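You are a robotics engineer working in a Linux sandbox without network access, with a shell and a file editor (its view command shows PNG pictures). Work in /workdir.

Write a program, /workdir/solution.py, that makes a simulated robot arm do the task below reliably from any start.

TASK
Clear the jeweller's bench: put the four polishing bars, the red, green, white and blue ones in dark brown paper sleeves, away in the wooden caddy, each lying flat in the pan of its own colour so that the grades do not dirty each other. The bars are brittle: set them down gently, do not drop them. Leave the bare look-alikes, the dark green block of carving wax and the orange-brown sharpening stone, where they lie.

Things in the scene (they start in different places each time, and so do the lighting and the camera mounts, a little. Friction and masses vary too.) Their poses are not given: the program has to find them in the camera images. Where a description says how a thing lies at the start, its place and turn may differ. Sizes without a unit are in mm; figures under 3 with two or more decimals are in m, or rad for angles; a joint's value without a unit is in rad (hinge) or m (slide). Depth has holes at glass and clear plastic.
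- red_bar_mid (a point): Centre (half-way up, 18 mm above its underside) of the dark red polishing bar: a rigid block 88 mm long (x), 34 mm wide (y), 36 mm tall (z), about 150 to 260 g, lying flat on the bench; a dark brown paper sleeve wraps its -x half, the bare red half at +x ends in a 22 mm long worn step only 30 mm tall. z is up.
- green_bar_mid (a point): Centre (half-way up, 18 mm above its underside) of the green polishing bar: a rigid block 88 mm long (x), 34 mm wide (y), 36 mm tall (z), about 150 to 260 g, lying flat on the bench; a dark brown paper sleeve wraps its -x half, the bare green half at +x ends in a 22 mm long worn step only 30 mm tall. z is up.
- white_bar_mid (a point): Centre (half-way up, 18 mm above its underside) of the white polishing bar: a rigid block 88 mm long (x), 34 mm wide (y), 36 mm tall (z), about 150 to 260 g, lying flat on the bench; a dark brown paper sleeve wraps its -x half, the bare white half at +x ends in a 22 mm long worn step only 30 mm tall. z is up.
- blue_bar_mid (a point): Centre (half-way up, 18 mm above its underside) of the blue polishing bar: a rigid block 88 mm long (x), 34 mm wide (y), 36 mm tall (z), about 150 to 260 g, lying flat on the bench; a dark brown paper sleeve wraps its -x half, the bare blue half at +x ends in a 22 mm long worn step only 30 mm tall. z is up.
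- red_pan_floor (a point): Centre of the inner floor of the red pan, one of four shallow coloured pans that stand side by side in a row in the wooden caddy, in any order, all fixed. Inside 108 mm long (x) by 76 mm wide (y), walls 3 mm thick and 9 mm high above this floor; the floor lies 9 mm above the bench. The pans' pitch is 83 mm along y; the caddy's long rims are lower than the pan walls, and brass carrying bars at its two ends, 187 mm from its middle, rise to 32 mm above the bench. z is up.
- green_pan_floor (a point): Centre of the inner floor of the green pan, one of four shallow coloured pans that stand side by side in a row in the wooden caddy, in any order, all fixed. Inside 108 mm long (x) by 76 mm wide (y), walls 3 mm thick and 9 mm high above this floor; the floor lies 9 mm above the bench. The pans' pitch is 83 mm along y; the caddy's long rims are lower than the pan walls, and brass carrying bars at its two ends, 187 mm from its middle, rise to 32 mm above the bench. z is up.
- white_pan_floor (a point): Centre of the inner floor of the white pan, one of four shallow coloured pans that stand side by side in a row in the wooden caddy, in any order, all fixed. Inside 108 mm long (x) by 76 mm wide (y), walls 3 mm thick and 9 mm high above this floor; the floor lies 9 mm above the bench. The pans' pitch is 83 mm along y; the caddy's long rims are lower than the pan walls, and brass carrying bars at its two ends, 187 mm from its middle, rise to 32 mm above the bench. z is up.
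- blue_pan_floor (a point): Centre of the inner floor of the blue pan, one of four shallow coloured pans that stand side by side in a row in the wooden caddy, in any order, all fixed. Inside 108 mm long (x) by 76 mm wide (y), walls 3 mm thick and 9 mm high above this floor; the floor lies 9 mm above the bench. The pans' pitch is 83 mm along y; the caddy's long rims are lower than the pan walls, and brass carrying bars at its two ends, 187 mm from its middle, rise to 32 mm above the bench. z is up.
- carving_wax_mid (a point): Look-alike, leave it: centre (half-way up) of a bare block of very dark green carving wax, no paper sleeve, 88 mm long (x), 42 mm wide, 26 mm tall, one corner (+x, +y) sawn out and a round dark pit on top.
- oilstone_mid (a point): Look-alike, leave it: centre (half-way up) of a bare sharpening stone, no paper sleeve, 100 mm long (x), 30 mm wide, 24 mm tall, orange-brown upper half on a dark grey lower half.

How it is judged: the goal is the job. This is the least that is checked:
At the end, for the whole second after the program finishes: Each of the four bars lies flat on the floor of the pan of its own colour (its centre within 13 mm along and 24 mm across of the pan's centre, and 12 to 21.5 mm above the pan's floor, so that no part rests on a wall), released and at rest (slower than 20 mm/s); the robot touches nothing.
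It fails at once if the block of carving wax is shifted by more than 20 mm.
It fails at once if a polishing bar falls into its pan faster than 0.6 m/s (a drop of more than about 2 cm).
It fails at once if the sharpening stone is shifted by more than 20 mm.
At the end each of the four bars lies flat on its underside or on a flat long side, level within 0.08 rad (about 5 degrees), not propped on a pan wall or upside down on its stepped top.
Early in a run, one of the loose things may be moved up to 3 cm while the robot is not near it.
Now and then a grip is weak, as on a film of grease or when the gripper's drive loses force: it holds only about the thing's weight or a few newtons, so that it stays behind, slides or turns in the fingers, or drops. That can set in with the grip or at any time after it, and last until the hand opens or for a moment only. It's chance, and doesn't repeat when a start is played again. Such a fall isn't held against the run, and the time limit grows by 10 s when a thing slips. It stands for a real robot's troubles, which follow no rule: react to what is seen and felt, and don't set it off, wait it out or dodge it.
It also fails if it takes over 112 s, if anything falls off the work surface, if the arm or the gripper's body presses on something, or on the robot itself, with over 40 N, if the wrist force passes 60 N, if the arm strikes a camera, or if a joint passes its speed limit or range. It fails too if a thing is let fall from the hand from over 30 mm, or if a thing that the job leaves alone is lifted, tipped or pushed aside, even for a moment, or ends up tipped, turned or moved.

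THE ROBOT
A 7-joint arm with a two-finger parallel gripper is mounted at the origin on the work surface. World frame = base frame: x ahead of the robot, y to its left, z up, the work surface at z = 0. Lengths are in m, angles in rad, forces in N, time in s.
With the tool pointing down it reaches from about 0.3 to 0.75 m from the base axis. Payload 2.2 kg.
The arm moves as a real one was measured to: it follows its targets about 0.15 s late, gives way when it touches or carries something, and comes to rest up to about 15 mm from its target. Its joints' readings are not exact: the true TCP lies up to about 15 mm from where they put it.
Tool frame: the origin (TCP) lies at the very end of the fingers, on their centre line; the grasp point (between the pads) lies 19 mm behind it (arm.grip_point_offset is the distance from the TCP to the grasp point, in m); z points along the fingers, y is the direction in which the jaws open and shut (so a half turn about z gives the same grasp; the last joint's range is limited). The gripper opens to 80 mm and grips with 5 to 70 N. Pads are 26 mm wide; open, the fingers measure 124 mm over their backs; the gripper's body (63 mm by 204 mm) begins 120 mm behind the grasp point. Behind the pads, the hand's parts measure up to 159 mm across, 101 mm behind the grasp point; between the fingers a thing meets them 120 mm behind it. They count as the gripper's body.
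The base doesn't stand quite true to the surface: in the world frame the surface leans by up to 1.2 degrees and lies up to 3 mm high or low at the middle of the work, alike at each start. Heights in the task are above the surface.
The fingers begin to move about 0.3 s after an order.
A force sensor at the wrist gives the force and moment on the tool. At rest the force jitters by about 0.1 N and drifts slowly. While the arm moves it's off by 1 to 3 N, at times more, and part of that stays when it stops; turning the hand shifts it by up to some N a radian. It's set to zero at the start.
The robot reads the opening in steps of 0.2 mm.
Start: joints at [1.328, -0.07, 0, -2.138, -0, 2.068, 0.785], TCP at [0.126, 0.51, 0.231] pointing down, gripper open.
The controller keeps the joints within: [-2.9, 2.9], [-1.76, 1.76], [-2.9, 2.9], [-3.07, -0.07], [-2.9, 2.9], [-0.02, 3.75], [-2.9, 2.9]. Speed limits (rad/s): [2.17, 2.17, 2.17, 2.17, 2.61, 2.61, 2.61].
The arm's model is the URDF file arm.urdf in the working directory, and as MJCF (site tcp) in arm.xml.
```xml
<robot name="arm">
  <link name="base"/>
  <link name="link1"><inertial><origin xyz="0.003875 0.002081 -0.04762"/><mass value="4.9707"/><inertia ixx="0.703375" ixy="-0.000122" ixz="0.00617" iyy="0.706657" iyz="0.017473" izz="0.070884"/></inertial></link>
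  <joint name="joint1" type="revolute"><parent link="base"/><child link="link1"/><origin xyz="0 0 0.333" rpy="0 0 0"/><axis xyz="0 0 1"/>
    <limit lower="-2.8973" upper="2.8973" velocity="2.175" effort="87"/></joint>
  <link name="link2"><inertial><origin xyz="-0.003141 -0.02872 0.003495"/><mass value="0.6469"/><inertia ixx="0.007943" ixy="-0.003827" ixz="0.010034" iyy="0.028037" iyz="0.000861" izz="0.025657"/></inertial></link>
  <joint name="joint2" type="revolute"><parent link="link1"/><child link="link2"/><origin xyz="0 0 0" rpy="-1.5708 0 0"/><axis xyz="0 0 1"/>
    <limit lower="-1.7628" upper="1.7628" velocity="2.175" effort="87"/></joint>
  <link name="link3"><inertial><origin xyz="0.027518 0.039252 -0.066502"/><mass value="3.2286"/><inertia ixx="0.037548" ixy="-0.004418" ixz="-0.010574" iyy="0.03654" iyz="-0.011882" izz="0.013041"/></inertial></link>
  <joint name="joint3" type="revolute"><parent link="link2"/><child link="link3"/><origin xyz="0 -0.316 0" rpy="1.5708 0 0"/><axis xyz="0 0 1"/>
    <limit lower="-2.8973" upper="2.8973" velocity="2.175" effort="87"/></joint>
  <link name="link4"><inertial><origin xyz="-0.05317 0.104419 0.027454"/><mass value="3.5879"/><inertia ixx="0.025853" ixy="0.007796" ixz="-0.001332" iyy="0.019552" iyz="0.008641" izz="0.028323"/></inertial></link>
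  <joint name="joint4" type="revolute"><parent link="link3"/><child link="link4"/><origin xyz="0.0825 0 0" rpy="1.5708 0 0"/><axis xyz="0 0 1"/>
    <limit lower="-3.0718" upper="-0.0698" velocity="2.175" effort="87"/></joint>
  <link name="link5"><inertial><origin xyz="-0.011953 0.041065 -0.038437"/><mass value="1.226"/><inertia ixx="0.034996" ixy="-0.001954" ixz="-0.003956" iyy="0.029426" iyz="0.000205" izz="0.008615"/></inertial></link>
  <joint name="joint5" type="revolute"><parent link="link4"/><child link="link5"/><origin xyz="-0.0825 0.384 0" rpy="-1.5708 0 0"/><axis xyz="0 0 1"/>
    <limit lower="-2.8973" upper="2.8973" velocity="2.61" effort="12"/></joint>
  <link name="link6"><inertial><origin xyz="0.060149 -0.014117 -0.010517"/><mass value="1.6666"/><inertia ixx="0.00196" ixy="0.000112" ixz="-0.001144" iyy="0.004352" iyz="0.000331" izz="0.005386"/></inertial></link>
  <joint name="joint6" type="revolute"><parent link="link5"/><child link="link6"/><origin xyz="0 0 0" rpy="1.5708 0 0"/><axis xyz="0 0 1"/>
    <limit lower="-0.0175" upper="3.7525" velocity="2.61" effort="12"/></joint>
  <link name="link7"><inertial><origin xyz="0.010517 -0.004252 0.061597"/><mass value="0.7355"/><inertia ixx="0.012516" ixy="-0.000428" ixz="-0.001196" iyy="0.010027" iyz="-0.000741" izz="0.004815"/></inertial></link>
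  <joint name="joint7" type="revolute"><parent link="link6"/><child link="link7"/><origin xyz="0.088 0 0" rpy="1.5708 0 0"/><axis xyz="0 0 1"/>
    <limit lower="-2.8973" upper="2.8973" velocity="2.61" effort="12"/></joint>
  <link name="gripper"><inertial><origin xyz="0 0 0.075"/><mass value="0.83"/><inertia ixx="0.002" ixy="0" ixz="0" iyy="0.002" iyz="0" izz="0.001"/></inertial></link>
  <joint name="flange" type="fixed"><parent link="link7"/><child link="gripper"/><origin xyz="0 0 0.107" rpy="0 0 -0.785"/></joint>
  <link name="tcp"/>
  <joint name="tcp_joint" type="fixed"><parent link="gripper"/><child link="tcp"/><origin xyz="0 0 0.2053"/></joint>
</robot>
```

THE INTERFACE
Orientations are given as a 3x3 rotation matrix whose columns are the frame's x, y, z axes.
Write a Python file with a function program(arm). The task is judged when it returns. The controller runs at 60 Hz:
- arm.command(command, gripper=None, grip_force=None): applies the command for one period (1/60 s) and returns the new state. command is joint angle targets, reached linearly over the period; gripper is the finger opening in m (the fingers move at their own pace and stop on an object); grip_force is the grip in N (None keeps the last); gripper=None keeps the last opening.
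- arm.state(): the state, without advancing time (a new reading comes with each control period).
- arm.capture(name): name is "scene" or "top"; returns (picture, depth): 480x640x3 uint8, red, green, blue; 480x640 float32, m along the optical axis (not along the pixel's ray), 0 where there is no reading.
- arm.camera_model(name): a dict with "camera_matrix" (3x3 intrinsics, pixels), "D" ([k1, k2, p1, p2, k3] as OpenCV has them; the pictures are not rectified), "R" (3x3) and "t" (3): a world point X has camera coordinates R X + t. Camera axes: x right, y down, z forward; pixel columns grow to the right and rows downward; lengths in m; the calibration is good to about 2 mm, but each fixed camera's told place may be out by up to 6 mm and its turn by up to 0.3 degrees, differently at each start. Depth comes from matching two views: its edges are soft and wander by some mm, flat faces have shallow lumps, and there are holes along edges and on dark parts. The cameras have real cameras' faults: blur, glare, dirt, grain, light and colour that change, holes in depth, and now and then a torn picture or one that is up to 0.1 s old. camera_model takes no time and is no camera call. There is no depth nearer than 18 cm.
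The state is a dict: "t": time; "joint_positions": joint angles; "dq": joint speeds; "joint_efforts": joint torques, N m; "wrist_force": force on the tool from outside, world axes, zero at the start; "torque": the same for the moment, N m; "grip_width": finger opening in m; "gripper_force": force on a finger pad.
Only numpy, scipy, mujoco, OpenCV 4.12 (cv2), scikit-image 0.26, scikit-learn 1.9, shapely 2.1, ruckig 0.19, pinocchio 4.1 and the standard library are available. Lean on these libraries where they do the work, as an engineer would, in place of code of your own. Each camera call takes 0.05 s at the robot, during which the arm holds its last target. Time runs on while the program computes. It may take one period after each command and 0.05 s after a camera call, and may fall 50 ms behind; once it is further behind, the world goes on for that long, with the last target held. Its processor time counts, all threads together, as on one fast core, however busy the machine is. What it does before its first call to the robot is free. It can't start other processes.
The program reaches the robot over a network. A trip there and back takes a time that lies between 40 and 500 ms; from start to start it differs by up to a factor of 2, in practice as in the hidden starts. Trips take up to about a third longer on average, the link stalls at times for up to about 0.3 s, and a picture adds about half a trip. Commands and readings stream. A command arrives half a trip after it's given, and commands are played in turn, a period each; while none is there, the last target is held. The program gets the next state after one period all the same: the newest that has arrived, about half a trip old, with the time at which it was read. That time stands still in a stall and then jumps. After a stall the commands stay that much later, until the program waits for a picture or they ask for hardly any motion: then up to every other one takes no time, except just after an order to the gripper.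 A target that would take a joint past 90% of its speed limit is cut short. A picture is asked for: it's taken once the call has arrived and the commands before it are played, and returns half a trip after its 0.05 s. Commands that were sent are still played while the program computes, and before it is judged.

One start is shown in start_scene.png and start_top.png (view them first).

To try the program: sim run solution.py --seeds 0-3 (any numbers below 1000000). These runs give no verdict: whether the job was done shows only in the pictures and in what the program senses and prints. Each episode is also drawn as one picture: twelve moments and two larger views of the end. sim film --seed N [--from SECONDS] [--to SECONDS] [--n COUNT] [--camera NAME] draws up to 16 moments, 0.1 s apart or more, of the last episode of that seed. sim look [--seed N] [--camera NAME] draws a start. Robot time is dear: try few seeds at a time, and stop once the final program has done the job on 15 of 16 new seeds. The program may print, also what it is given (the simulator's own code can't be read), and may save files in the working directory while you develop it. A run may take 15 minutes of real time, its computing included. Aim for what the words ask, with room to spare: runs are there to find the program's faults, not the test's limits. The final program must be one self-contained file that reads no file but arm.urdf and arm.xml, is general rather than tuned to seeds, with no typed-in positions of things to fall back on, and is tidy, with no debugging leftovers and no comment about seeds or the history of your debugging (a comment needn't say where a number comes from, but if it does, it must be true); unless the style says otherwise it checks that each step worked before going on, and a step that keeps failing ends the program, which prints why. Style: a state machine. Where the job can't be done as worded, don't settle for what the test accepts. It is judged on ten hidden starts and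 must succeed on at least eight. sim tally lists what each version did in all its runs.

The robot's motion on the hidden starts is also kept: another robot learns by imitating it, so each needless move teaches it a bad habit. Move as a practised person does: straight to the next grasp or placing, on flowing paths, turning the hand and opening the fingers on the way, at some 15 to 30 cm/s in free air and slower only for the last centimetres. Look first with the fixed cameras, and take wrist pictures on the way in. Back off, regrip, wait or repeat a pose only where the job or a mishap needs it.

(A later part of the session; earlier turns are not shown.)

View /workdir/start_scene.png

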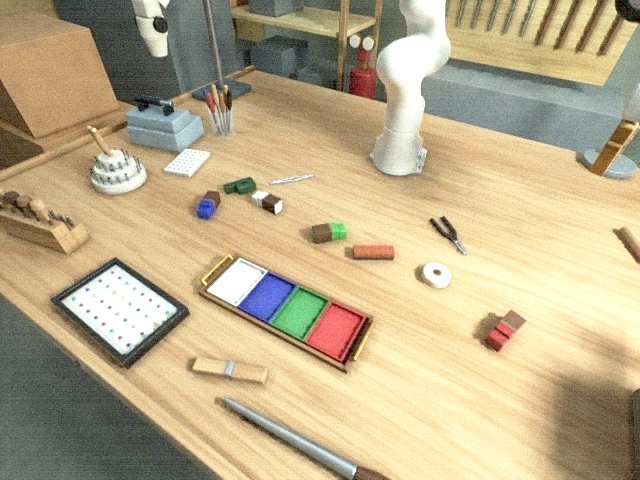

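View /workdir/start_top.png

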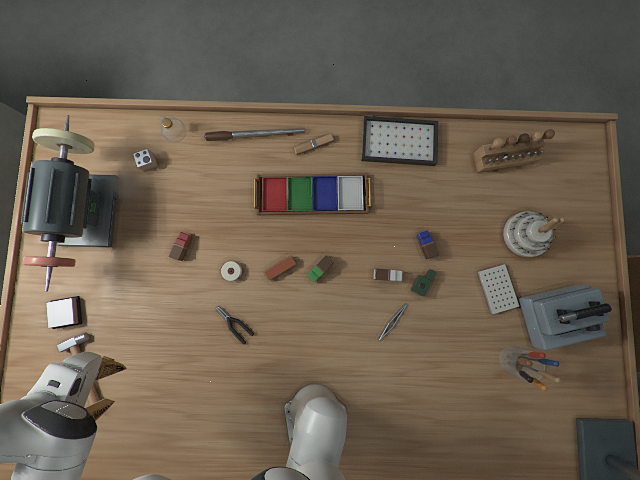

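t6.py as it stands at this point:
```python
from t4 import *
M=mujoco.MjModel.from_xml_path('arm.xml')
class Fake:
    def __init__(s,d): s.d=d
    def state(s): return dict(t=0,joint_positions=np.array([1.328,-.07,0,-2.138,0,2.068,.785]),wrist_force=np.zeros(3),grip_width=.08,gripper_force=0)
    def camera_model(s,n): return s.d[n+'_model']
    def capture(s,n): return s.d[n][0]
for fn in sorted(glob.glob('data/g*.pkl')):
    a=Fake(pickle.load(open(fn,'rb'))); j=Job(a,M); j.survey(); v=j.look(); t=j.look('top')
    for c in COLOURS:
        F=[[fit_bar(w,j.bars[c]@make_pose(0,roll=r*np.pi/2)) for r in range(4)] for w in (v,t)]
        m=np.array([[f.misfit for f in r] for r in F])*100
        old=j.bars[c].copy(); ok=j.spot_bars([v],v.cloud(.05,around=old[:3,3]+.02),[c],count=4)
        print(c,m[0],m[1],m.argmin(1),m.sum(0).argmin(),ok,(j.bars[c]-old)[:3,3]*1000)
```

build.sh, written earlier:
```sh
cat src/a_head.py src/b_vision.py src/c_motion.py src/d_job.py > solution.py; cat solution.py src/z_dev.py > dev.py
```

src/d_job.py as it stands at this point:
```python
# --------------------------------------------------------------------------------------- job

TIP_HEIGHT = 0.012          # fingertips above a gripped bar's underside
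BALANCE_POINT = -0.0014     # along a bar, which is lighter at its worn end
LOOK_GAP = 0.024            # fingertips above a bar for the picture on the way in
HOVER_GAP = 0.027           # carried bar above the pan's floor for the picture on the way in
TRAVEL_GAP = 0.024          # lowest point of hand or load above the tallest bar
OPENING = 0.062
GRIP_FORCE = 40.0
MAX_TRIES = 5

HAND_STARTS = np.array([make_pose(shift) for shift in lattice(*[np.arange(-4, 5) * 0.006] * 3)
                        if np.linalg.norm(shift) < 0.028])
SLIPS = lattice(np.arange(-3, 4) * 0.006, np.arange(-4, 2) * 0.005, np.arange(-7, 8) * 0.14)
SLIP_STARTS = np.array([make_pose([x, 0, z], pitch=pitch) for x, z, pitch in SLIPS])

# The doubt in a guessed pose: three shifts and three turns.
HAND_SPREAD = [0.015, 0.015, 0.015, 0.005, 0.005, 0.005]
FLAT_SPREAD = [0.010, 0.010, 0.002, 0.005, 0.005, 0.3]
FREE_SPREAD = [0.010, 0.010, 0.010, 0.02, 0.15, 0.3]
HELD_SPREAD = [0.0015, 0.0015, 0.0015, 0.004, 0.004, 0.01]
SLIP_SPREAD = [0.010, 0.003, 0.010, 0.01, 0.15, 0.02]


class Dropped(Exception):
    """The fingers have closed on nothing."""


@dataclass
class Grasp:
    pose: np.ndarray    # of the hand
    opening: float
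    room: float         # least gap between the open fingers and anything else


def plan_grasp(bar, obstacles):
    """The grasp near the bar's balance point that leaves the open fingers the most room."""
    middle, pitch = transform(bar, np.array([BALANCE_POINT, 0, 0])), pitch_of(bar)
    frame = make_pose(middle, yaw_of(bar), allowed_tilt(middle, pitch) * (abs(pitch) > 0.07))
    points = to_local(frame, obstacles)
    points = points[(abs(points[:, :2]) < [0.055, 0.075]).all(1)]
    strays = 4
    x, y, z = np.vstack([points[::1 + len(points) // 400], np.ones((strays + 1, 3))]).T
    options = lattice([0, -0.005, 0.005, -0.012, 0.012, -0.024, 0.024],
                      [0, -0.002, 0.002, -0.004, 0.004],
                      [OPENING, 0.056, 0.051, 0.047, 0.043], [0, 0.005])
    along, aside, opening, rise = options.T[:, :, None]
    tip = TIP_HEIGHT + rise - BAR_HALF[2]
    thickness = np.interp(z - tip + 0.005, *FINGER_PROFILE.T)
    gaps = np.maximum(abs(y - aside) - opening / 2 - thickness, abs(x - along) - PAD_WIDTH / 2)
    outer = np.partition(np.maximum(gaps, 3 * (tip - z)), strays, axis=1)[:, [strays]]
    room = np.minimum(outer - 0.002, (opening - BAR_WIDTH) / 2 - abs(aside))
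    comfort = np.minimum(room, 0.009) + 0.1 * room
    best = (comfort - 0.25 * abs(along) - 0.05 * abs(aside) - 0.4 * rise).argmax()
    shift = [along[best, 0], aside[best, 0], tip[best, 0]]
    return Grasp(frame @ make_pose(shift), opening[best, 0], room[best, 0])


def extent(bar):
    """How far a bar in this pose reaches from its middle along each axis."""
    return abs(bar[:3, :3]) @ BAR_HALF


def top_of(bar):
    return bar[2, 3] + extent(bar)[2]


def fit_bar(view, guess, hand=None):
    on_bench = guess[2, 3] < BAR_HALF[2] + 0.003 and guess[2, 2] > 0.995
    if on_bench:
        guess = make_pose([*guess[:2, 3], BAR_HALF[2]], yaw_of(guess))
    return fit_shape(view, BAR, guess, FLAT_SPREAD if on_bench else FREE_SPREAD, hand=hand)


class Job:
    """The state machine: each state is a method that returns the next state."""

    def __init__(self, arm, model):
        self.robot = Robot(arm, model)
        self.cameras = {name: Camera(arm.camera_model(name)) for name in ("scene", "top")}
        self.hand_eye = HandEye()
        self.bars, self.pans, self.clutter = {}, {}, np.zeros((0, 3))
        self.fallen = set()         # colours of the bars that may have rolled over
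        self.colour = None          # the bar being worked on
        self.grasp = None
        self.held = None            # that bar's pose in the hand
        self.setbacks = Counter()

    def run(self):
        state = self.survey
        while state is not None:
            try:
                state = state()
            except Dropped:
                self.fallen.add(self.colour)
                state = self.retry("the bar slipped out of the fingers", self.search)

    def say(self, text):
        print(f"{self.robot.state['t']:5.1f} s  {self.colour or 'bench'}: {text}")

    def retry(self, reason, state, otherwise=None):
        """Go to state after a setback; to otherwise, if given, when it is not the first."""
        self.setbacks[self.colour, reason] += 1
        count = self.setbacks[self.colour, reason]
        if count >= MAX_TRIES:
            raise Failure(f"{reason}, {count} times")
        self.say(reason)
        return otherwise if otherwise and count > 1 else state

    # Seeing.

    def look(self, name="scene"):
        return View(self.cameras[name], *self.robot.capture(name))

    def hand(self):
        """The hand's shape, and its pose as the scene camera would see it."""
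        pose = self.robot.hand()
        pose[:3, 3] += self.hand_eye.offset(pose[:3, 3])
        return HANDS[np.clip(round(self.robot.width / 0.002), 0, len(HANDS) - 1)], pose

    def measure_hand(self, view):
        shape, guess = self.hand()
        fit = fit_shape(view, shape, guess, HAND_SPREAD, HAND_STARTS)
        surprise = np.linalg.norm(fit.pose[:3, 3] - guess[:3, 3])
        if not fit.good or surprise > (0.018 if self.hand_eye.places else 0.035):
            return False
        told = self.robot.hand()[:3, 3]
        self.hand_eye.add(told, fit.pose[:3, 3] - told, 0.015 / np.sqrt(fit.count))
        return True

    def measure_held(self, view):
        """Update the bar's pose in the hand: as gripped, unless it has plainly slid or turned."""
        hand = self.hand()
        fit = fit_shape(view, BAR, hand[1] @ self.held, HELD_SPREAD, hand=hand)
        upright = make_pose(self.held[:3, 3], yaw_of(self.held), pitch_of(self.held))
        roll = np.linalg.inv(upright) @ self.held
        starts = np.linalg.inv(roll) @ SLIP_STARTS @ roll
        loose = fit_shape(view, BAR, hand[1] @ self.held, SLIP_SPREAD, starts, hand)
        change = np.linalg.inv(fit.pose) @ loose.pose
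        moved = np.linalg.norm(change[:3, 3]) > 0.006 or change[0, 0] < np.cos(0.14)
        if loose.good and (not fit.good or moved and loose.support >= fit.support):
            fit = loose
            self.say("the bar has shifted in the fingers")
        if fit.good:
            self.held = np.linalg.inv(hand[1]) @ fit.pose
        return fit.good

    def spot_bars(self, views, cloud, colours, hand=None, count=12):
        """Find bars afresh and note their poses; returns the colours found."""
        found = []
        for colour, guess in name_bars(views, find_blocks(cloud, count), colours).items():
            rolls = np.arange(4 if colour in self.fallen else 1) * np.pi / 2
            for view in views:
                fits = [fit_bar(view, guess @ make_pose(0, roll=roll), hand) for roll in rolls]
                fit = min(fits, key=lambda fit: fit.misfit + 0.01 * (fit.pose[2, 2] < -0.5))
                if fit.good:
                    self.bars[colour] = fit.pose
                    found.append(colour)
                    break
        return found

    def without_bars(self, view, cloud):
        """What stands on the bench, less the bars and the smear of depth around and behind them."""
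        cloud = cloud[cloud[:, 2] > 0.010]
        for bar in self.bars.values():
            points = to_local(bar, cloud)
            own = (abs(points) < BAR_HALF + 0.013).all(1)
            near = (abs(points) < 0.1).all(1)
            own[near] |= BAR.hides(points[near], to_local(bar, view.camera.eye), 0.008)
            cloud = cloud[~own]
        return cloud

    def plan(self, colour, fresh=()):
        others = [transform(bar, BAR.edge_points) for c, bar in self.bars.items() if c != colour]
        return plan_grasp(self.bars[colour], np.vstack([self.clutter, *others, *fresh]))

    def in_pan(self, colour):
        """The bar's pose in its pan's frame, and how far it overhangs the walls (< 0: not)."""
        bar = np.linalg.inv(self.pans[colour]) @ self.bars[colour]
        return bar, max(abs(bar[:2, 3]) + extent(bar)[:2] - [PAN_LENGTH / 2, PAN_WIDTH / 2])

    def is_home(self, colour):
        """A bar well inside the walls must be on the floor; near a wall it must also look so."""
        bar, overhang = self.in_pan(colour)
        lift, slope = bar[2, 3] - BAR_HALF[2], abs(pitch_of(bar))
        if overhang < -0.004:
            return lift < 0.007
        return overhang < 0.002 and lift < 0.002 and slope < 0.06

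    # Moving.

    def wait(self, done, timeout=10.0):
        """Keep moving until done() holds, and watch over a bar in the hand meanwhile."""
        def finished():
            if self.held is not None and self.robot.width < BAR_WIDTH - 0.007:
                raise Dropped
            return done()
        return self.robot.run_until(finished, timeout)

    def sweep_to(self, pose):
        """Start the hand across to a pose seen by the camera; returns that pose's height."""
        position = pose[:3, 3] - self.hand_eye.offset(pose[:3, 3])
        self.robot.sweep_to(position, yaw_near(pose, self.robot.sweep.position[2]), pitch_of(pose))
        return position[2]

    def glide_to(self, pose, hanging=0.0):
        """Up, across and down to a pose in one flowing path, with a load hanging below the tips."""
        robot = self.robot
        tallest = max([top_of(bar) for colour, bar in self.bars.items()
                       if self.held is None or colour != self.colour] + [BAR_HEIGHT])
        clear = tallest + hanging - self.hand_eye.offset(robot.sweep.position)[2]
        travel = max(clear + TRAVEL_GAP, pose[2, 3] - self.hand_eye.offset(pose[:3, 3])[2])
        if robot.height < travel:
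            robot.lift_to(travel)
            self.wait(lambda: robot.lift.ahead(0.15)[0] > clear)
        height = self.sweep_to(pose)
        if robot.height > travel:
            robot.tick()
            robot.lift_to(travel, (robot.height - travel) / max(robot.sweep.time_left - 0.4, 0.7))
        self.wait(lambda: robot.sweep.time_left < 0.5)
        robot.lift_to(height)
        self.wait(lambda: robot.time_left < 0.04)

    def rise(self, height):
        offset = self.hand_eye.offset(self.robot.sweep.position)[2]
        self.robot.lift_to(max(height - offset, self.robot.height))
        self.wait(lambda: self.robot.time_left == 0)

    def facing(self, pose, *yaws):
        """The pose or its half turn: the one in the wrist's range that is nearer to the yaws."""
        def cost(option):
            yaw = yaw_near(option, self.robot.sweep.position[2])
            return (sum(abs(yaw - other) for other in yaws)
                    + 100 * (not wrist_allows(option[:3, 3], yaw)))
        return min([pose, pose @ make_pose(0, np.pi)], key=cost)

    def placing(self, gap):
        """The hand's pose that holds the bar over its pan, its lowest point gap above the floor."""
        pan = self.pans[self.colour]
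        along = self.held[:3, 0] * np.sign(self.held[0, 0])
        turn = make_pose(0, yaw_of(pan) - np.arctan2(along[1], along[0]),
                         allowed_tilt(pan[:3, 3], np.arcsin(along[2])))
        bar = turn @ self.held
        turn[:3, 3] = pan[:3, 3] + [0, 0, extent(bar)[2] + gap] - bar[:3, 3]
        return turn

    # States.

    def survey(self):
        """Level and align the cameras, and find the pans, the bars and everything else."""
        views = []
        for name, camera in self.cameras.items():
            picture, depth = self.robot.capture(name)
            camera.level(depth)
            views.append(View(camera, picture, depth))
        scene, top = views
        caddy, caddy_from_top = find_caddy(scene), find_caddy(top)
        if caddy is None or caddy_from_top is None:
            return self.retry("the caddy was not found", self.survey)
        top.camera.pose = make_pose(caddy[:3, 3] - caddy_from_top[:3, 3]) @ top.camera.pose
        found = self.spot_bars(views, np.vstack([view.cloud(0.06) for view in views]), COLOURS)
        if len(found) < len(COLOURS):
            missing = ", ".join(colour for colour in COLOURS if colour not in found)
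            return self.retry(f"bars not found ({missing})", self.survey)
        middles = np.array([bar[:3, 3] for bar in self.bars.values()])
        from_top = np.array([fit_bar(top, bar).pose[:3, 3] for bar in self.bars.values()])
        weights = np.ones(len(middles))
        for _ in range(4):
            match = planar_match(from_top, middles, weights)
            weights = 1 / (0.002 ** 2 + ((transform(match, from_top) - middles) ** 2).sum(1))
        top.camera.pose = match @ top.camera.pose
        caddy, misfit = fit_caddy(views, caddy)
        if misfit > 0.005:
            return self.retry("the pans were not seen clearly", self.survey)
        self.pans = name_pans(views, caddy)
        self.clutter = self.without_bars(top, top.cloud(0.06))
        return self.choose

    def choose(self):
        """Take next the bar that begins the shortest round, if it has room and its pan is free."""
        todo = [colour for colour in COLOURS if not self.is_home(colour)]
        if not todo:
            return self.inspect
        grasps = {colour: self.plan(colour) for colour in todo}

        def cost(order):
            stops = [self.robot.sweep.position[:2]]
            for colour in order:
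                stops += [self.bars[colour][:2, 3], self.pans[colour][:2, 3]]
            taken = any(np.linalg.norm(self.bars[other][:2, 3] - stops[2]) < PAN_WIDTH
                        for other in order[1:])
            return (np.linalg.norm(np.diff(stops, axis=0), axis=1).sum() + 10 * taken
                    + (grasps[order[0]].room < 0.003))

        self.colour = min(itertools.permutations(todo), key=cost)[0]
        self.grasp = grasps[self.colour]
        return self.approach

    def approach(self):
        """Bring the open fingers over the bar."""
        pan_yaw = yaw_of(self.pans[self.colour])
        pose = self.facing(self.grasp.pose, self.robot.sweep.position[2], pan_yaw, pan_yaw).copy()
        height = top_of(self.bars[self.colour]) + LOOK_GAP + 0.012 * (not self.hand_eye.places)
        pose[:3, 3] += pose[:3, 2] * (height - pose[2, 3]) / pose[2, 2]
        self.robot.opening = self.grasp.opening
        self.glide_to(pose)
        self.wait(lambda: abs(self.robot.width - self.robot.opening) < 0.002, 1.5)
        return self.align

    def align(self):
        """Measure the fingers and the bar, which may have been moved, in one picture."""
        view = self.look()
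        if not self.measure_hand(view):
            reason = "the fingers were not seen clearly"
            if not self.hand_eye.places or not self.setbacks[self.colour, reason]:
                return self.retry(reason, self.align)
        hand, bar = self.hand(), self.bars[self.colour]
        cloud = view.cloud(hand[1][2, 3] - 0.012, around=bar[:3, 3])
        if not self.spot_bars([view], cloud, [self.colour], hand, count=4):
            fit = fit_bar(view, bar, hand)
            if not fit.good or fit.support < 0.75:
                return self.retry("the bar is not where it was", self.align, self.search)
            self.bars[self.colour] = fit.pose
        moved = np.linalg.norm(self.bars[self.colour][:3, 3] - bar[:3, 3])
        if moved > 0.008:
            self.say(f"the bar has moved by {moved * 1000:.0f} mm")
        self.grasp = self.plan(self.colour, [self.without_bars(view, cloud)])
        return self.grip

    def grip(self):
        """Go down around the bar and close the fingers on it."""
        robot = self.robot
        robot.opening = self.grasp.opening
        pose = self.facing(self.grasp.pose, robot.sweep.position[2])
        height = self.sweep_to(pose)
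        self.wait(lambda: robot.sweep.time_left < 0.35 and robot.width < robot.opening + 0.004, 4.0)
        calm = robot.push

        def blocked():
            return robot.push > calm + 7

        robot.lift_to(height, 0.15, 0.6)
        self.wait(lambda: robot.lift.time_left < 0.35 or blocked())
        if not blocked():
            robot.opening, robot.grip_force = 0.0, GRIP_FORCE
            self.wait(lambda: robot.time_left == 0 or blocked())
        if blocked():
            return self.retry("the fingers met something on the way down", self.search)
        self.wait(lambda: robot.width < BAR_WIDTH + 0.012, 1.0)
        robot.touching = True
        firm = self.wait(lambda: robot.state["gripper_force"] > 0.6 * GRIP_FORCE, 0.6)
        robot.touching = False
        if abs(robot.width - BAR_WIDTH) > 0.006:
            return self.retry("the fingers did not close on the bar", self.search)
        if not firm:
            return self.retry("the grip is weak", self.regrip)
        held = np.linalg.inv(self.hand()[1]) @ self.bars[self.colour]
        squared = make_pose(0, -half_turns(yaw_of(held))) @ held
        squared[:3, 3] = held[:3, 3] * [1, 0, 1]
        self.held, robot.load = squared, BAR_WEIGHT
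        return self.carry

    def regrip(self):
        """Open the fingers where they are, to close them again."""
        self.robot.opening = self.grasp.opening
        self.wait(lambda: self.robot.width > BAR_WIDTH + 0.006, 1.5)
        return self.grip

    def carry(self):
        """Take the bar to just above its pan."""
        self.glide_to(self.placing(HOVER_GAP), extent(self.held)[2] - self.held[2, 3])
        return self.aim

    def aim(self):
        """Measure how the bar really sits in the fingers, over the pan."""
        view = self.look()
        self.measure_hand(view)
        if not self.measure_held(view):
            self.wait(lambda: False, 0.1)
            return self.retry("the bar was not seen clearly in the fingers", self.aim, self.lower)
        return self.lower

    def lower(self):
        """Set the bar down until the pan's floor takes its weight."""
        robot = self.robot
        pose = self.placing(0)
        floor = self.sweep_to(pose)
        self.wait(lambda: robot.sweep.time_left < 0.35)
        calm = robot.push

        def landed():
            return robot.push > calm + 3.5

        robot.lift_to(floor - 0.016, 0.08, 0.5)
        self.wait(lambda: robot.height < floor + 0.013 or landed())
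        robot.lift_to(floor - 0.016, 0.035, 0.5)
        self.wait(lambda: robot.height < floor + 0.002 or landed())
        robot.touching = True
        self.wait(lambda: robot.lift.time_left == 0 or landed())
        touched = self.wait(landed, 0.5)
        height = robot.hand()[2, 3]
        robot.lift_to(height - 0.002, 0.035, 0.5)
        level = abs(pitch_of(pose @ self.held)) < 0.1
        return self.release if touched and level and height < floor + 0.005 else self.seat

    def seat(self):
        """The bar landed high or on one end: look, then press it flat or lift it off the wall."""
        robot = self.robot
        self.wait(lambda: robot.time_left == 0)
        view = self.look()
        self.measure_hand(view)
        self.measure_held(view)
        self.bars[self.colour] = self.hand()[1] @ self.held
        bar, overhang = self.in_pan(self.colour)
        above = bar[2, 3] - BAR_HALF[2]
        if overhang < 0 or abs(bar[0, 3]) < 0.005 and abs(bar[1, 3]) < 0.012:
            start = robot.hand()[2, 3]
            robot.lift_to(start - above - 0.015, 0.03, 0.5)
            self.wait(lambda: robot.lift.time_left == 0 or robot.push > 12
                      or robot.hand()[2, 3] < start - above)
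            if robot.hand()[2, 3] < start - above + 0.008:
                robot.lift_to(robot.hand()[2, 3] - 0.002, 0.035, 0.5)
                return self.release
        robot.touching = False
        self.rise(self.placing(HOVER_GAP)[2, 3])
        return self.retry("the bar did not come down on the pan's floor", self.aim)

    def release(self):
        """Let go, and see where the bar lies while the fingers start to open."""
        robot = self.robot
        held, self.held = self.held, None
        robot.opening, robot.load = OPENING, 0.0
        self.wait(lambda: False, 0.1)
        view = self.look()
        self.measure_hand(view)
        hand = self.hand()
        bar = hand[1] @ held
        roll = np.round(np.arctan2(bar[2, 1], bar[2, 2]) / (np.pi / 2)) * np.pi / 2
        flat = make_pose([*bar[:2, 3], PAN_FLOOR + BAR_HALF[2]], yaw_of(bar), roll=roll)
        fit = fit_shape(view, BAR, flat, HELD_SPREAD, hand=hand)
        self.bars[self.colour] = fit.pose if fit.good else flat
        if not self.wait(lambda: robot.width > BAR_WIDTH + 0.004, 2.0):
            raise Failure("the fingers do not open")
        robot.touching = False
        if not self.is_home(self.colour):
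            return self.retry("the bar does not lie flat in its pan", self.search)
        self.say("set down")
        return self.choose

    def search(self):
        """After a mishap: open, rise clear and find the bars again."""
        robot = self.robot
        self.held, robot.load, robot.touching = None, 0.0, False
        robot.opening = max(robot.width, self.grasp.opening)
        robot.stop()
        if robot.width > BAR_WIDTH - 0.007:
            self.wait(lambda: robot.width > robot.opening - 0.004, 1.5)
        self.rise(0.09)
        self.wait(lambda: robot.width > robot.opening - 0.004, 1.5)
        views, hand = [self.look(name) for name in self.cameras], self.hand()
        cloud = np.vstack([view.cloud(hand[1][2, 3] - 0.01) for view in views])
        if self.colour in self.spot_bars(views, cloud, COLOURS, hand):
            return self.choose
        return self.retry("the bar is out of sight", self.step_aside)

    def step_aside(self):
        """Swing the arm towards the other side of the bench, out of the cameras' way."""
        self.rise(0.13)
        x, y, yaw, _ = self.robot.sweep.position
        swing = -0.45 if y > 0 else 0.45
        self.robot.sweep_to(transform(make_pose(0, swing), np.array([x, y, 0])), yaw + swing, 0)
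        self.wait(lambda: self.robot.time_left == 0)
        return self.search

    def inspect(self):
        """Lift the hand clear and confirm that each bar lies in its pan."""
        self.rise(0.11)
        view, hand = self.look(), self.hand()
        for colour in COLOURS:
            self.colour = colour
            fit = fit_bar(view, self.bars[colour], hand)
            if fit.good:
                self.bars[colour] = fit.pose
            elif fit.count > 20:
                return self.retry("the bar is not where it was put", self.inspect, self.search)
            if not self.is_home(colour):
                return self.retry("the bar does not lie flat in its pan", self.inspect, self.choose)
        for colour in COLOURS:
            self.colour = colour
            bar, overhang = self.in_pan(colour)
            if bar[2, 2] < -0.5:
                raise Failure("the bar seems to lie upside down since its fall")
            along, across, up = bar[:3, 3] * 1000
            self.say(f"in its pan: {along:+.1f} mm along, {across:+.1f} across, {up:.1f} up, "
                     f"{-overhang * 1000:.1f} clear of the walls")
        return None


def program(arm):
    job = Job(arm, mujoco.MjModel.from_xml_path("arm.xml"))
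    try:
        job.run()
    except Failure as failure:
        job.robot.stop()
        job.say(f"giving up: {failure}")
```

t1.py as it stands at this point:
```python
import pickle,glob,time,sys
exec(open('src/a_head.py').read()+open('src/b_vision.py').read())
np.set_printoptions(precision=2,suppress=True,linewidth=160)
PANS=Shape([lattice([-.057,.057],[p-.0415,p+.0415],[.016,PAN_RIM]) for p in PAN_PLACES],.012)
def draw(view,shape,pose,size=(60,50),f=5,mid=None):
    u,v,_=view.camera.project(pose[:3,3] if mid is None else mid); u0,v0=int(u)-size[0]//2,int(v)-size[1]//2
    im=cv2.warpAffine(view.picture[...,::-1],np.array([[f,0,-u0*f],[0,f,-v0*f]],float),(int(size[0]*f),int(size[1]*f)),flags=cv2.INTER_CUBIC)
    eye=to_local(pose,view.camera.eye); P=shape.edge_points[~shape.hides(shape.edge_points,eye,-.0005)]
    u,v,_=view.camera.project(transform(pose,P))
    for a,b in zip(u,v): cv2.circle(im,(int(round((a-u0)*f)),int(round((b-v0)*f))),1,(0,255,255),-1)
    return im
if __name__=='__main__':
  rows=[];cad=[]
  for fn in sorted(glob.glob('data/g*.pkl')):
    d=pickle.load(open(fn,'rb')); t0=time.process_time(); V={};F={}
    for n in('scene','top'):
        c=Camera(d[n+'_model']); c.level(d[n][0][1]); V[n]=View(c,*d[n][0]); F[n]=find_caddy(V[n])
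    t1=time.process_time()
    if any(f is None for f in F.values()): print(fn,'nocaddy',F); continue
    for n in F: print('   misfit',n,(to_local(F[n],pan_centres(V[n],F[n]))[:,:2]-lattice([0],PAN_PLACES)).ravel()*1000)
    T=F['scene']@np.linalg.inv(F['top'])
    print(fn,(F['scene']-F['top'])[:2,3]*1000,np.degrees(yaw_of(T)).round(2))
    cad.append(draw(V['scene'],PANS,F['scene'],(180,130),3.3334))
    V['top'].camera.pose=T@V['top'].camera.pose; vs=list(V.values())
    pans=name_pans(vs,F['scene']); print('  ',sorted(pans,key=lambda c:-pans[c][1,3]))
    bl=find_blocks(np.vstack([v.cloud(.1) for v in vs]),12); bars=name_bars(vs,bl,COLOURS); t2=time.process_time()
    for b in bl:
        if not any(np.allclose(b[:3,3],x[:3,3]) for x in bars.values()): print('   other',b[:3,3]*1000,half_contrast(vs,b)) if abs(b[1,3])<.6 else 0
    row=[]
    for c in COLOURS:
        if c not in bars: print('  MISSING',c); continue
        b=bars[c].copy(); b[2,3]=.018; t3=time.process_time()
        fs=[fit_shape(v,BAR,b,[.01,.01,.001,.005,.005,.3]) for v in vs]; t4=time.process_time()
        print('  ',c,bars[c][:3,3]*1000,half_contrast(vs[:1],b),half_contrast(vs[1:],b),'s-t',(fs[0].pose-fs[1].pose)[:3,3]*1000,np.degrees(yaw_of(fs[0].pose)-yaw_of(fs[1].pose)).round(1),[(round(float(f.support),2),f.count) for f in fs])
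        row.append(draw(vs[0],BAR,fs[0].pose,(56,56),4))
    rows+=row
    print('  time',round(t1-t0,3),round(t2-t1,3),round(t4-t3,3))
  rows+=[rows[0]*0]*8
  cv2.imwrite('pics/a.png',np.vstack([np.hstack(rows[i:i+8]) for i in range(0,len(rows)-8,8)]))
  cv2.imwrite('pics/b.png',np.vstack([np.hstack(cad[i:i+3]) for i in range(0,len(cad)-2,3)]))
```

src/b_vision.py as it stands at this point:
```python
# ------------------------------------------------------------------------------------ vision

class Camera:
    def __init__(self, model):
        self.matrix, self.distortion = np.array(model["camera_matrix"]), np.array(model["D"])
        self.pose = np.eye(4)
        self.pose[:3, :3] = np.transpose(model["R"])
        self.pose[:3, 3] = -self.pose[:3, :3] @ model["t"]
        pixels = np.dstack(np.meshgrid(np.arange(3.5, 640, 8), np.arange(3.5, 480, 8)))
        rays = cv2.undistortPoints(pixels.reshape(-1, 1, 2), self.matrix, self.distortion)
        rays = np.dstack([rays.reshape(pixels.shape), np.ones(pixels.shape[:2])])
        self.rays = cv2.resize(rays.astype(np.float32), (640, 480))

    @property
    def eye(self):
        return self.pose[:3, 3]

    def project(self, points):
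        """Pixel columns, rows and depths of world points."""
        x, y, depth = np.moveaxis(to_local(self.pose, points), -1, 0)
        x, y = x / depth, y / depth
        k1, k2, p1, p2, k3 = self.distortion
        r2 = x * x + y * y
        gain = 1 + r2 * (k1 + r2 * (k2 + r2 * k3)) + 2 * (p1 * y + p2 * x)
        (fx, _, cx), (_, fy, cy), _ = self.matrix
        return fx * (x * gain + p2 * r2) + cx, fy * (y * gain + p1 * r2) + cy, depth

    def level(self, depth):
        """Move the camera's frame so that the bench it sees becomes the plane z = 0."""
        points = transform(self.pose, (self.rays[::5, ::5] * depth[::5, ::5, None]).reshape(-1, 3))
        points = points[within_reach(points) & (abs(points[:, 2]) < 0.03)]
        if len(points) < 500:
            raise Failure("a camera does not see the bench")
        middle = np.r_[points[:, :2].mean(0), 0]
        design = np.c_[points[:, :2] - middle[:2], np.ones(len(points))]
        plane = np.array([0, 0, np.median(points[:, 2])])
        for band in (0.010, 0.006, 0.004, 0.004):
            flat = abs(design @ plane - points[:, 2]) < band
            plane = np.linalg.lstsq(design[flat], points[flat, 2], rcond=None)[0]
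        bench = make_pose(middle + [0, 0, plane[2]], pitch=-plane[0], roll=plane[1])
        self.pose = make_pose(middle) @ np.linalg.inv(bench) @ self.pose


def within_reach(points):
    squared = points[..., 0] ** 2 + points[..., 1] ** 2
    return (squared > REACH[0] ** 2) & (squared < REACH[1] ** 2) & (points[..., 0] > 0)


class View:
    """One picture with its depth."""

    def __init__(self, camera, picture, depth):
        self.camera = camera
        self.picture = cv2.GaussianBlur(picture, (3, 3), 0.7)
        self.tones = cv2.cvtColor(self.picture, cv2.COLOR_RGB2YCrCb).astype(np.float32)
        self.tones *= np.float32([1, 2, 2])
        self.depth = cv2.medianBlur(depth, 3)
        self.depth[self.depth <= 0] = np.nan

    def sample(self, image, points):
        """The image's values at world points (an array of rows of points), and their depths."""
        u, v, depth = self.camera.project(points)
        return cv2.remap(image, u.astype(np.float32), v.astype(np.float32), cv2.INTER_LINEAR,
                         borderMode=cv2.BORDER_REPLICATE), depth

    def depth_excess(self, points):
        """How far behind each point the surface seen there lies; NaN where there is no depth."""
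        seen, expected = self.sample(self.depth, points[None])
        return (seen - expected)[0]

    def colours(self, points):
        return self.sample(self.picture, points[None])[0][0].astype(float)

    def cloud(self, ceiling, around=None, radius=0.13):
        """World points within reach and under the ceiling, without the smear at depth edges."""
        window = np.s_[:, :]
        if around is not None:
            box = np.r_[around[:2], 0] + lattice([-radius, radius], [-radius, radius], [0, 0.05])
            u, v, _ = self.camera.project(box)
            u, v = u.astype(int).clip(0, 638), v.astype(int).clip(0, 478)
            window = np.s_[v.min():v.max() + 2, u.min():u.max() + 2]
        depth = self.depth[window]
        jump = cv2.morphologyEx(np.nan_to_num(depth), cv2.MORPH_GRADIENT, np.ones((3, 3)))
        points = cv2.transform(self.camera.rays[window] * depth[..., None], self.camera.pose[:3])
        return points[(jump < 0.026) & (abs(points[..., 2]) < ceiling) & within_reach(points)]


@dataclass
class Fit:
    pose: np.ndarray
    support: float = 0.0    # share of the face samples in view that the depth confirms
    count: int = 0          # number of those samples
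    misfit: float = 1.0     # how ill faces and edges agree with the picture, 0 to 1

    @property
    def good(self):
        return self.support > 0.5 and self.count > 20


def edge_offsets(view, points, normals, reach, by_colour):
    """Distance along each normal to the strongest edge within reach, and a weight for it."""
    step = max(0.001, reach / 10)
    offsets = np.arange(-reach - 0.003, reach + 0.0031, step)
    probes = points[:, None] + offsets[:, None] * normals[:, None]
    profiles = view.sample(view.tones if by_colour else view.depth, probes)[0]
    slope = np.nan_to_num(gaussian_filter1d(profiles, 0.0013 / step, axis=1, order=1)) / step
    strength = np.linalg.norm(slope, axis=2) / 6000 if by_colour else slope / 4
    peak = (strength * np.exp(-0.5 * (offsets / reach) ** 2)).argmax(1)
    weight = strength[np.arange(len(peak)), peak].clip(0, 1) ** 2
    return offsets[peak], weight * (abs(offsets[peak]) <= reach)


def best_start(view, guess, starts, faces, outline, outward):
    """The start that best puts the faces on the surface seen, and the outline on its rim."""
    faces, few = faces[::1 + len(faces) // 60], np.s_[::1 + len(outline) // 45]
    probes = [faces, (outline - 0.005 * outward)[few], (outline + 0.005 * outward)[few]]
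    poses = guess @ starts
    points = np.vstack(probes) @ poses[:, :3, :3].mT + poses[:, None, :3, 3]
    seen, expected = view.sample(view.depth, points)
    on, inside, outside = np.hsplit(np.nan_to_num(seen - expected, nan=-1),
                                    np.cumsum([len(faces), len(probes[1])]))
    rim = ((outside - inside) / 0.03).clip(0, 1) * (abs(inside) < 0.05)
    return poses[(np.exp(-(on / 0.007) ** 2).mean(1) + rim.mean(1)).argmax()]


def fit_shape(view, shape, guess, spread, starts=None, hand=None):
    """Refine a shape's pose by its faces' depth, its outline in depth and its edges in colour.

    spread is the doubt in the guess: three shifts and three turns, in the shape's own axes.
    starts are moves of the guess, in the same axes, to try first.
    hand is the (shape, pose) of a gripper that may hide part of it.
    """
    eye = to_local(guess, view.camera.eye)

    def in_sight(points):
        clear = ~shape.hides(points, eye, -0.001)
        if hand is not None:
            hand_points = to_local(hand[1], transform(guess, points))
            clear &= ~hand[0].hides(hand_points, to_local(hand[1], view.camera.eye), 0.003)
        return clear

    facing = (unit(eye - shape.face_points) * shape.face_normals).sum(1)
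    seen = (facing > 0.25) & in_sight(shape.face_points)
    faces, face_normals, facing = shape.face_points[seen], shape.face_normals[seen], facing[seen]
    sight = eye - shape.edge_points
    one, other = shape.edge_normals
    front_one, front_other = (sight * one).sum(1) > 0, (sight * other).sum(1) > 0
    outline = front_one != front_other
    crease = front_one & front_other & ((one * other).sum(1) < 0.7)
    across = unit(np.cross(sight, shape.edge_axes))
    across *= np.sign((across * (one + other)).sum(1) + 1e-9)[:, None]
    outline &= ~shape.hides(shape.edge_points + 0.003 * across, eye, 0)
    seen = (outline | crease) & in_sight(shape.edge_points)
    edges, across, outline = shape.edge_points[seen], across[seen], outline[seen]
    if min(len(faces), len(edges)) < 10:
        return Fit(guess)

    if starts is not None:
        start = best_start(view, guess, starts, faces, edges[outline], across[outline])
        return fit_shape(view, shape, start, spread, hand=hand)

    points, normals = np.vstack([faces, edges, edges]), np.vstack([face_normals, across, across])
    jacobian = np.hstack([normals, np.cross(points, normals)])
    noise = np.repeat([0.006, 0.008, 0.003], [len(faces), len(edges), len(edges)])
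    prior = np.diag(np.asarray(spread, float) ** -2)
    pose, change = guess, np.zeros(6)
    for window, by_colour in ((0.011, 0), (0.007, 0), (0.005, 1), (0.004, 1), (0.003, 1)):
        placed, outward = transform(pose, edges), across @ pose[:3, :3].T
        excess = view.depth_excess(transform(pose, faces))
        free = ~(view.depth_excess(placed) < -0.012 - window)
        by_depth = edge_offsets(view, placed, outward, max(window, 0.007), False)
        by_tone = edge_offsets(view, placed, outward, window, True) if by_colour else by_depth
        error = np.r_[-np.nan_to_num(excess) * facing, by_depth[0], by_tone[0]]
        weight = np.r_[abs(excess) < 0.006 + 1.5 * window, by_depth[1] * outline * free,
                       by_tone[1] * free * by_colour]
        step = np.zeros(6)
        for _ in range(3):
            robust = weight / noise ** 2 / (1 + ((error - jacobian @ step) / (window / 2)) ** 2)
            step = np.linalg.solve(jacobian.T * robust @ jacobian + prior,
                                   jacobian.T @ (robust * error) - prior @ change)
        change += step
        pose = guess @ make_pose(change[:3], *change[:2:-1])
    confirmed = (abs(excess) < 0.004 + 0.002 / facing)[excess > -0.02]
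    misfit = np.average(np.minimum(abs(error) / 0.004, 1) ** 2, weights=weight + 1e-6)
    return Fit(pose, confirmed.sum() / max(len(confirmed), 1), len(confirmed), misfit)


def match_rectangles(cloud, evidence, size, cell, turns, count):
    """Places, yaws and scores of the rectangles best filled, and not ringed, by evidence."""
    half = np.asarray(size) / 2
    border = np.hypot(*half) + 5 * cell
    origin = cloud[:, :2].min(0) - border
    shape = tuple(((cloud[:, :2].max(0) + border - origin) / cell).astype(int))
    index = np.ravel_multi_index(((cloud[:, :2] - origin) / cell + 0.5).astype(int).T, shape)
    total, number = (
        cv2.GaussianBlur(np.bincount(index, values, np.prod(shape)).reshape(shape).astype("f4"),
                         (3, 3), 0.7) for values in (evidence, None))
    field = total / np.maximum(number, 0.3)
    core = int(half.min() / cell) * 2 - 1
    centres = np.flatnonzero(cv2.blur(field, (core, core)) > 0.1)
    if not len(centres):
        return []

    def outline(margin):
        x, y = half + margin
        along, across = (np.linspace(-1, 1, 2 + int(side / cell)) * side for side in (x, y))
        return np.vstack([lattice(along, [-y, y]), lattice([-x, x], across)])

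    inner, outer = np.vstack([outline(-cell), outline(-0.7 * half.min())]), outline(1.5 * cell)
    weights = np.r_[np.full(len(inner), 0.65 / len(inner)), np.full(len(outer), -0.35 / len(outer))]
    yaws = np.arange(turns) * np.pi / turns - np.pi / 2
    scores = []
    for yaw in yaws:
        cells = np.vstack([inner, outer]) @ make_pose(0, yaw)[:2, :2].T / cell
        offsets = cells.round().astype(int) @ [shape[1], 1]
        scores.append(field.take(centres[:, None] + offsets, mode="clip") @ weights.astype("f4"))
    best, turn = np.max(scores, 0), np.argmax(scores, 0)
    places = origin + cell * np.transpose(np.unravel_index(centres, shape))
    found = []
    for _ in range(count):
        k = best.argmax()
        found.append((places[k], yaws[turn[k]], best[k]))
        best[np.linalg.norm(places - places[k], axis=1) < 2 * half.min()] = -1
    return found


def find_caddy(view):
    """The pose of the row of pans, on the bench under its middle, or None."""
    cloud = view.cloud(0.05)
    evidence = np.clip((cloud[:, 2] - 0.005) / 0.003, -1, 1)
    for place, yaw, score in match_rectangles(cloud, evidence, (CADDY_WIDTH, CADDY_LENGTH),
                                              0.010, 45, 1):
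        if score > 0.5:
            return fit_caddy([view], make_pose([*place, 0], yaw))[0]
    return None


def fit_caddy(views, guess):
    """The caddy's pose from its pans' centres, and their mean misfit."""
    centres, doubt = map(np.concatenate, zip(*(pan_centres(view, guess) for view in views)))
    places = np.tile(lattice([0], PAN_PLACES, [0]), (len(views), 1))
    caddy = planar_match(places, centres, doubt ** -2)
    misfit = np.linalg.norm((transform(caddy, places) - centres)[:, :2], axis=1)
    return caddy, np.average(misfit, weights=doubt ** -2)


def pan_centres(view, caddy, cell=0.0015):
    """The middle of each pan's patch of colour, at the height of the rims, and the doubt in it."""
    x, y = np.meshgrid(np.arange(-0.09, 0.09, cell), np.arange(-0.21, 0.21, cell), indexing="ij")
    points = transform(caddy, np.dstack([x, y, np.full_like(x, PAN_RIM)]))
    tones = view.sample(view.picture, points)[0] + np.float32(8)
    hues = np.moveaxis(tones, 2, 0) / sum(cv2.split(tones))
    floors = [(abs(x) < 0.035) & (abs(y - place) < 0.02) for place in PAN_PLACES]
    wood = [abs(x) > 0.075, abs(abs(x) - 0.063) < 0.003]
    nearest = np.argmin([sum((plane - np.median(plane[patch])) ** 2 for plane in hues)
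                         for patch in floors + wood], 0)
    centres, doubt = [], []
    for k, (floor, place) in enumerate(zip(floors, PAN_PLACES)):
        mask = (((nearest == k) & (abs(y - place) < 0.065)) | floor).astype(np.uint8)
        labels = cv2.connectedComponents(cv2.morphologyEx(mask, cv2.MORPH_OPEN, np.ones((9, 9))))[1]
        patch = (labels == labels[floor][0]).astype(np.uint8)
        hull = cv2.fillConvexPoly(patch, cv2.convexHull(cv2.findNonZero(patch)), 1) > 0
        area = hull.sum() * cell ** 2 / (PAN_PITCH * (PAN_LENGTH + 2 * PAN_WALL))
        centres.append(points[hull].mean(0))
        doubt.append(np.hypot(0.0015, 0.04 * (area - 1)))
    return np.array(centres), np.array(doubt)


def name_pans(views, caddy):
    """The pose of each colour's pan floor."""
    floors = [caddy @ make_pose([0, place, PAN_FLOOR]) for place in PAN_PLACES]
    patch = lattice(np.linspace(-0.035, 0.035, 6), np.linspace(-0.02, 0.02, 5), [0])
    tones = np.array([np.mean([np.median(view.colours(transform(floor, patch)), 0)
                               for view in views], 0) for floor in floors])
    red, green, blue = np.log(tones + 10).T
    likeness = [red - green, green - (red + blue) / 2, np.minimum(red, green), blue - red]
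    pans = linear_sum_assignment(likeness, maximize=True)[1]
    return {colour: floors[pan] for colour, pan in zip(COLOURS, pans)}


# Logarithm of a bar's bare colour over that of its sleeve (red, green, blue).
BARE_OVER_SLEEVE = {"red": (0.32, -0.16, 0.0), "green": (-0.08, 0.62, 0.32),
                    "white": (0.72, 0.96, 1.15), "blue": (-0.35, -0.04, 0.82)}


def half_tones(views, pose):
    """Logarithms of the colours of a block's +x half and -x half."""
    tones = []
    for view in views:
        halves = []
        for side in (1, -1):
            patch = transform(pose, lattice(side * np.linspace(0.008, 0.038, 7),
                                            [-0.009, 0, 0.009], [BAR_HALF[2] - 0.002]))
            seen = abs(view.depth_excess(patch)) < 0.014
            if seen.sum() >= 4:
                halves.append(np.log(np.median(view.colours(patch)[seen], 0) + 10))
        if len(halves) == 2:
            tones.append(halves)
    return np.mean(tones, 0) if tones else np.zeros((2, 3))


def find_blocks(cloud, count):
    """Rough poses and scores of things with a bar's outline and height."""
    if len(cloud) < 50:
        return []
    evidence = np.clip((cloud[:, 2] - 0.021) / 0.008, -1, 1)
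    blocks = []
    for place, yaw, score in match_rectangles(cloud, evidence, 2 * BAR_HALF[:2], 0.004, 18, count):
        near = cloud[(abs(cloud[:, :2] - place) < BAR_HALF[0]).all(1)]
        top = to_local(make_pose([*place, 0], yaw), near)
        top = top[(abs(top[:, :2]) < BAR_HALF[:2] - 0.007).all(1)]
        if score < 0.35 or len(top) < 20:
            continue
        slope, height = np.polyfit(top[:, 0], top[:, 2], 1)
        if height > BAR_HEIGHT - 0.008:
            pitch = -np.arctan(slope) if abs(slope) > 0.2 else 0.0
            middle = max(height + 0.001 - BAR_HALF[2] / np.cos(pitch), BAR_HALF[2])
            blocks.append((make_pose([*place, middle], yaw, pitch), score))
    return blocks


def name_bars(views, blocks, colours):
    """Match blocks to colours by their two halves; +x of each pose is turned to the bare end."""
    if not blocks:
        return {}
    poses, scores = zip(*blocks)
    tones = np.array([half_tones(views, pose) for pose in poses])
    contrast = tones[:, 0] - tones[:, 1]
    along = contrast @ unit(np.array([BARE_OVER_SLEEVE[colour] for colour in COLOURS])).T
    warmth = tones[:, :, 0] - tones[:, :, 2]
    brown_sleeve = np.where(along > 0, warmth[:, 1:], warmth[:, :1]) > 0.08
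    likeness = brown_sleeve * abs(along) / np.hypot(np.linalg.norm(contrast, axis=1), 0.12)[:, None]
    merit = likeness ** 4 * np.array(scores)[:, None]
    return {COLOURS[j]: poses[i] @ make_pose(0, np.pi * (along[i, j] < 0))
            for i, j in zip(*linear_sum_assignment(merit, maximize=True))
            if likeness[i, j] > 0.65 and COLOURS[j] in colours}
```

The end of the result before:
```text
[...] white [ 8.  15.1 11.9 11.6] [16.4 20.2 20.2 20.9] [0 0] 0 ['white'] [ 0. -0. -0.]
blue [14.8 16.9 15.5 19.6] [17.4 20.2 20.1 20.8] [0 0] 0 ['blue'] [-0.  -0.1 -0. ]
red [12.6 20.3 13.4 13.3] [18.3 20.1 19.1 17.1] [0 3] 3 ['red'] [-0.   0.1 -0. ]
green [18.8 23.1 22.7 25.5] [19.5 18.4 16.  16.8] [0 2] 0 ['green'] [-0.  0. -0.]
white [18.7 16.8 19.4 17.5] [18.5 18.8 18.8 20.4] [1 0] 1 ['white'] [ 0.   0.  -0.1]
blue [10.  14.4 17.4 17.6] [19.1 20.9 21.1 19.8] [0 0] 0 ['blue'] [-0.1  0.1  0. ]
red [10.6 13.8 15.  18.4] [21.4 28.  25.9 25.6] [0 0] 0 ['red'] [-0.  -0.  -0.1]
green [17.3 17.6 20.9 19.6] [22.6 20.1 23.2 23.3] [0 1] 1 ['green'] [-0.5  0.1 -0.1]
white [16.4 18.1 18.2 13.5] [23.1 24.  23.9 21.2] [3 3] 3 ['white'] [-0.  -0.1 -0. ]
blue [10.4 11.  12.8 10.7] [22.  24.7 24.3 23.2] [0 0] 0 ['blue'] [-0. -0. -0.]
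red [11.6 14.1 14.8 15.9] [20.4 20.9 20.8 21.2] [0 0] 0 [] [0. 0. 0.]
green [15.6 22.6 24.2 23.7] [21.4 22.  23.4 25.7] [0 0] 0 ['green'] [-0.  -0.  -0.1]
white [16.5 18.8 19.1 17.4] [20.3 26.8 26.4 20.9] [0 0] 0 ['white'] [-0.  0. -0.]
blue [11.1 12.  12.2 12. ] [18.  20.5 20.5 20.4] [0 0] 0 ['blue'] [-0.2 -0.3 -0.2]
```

```bash
cd /workdir; python - <<'E'
d=open('src/d_job.py').read()
d=d.replace("fit.misfit + 0.01 * (fit.pose[2, 2] < -0.5)","fit.misfit + 0.03 * (fit.pose[2, 2] < 0.5)")
open('src/d_job.py','w').write(d)
b=open('src/b_vision.py').read()
i=b.index("    warmth = tones");j=b.index("    merit =")
b=b[:i]+'''    bare, sleeve = (np.where(along[..., None] > 0, tones[:, [half]], tones[:, [1 - half]])
                    for half in (0, 1))
    plausible = sleeve[..., 0] > sleeve[..., 2] + 0.08
    green = COLOURS.index("green")
    plausible[:, green] &= bare[:, green, 1] > bare[:, green, 0] - 0.08
    likeness = plausible * abs(along) / np.hypot(np.linalg.norm(contrast, axis=1), 0.12)[:, None]
'''+b[j:]
open('src/b_vision.py','w').write(b)
E
sh build.sh; python t6.py | grep -c "\['"; time sim run dev.py --seeds 25,26,27,30
```

```text
48
seed 25: ran (32.13 s, 0.31 s of it while the program computed)
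  peaks (forces smoothed over 0.04 s; joint_speed as a share of its limit): {'wrist_N': 14.81, 'joint_speed': 0.5}
  printed:
      4.0 s  blue: the bar slipped out of the fingers
     11.3 s  blue: set down
     16.4 s  red: set down
     22.6 s  white: set down
     27.2 s  green: the bar has shifted in the fingers
     29.8 s  green: set down
     30.8 s  red: in its pan: +2.4 mm along, -0.2 across, 16.8 up, 5.9 clear of the walls
     30.8 s  green: in its pan: -0.7 mm along, -0.4 across, 18.5 up, 7.7 clear of the walls
     30.8 s  white: in its pan: +1.3 mm along, -0.0 across, 17.6 up, 7.0 clear of the walls
     30.8 s  blue: in its pan: +4.5 mm along, +0.8 across, 17.5 up, 4.2 clear of the walls
    data/r20172488
seed 26: ran (34.77 s, 0.28 s of it while the program computed)
  peaks (forces smoothed over 0.04 s; joint_speed as a share of its limit): {'wrist_N': 16.99, 'joint_speed': 0.73}
  printed:
      6.9 s  red: set down
     12.6 s  white: set down
     17.6 s  blue: the bar has shifted in the fingers
     20.8 s  blue: the bar did not come down on the pan's floor
     23.4 s  blue: the bar did not come down on the pan's floor
     25.7 s  blue: set down
     27.6 s  green: the bar is not where it was
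     27.7 s  green: the bar has moved by 27 mm
     32.4 s  green: set down
     33.4 s  red: in its pan: +2.0 mm along, +0.6 across, 17.9 up, 7.4 clear of the walls
     33.4 s  green: in its pan: -1.2 mm along, +0.9 across, 17.4 up, 8.4 clear of the walls
     33.4 s  white: in its pan: +2.3 mm along, +0.4 across, 18.3 up, 7.6 clear of the walls
     33.4 s  blue: in its pan: +2.0 mm along, +0.4 across, 19.1 up, 6.1 clear of the walls
    data/r20155005
seed 27: ran (27.44 s, 0.26 s of it while the program computed)
  peaks (forces smoothed over 0.04 s; joint_speed as a share of its limit): {'wrist_N': 8.6, 'joint_speed': 0.55}
  printed:
      7.8 s  red: set down
     13.2 s  white: set down
     19.8 s  blue: set down
     21.1 s  green: the bar has moved by 21 mm
     25.1 s  green: set down
     26.1 s  red: in its pan: +3.4 mm along, +3.0 across, 17.0 up, 5.5 clear of the walls
     26.1 s  green: in its pan: -0.7 mm along, -0.1 across, 19.3 up, 9.1 clear of the walls
     26.1 s  white: in its pan: +1.6 mm along, +2.3 across, 17.8 up, 8.1 clear of the walls
     26.1 s  blue: in its pan: +2.3 mm along, +0.2 across, 16.6 up, 6.7 clear of the walls
    data/r20121814
seed 30: ran (28.83 s, 0.24 s of it while the program computed)
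  peaks (forces smoothed over 0.04 s; joint_speed as a share of its limit): {'wrist_N': 8.1, 'joint_speed': 0.68}
  printed:
      7.2 s  red: set down
      9.0 s  blue: the bar has moved by 28 mm
     13.8 s  blue: set down
     20.2 s  green: set down
     26.4 s  white: set down
     27.4 s  red: in its pan: +1.4 mm along, +2.2 across, 18.4 up, 8.3 clear of the walls
     27.4 s  green: in its pan: +2.9 mm along, -0.4 across, 17.7 up, 5.9 clear of the walls
     27.4 s  white: in its pan: -0.6 mm along, +0.2 across, 18.9 up, 8.4 clear of the walls
     27.4 s  blue: in its pan: -0.4 mm along, +0.6 across, 17.9 up, 9.0 clear of the walls
    data/r20136597
seed 25 drawn, picture: /workdir/pics/film_18_25.png
seed 26 drawn, picture: /workdir/pics/film_18_26.png
seed 27 drawn, picture: /workdir/pics/film_18_27.png
seed 30 drawn, picture: /workdir/pics/film_18_30.png
4 run

real	3m8.511s
user	0m0.089s
sys	0m0.033s
```

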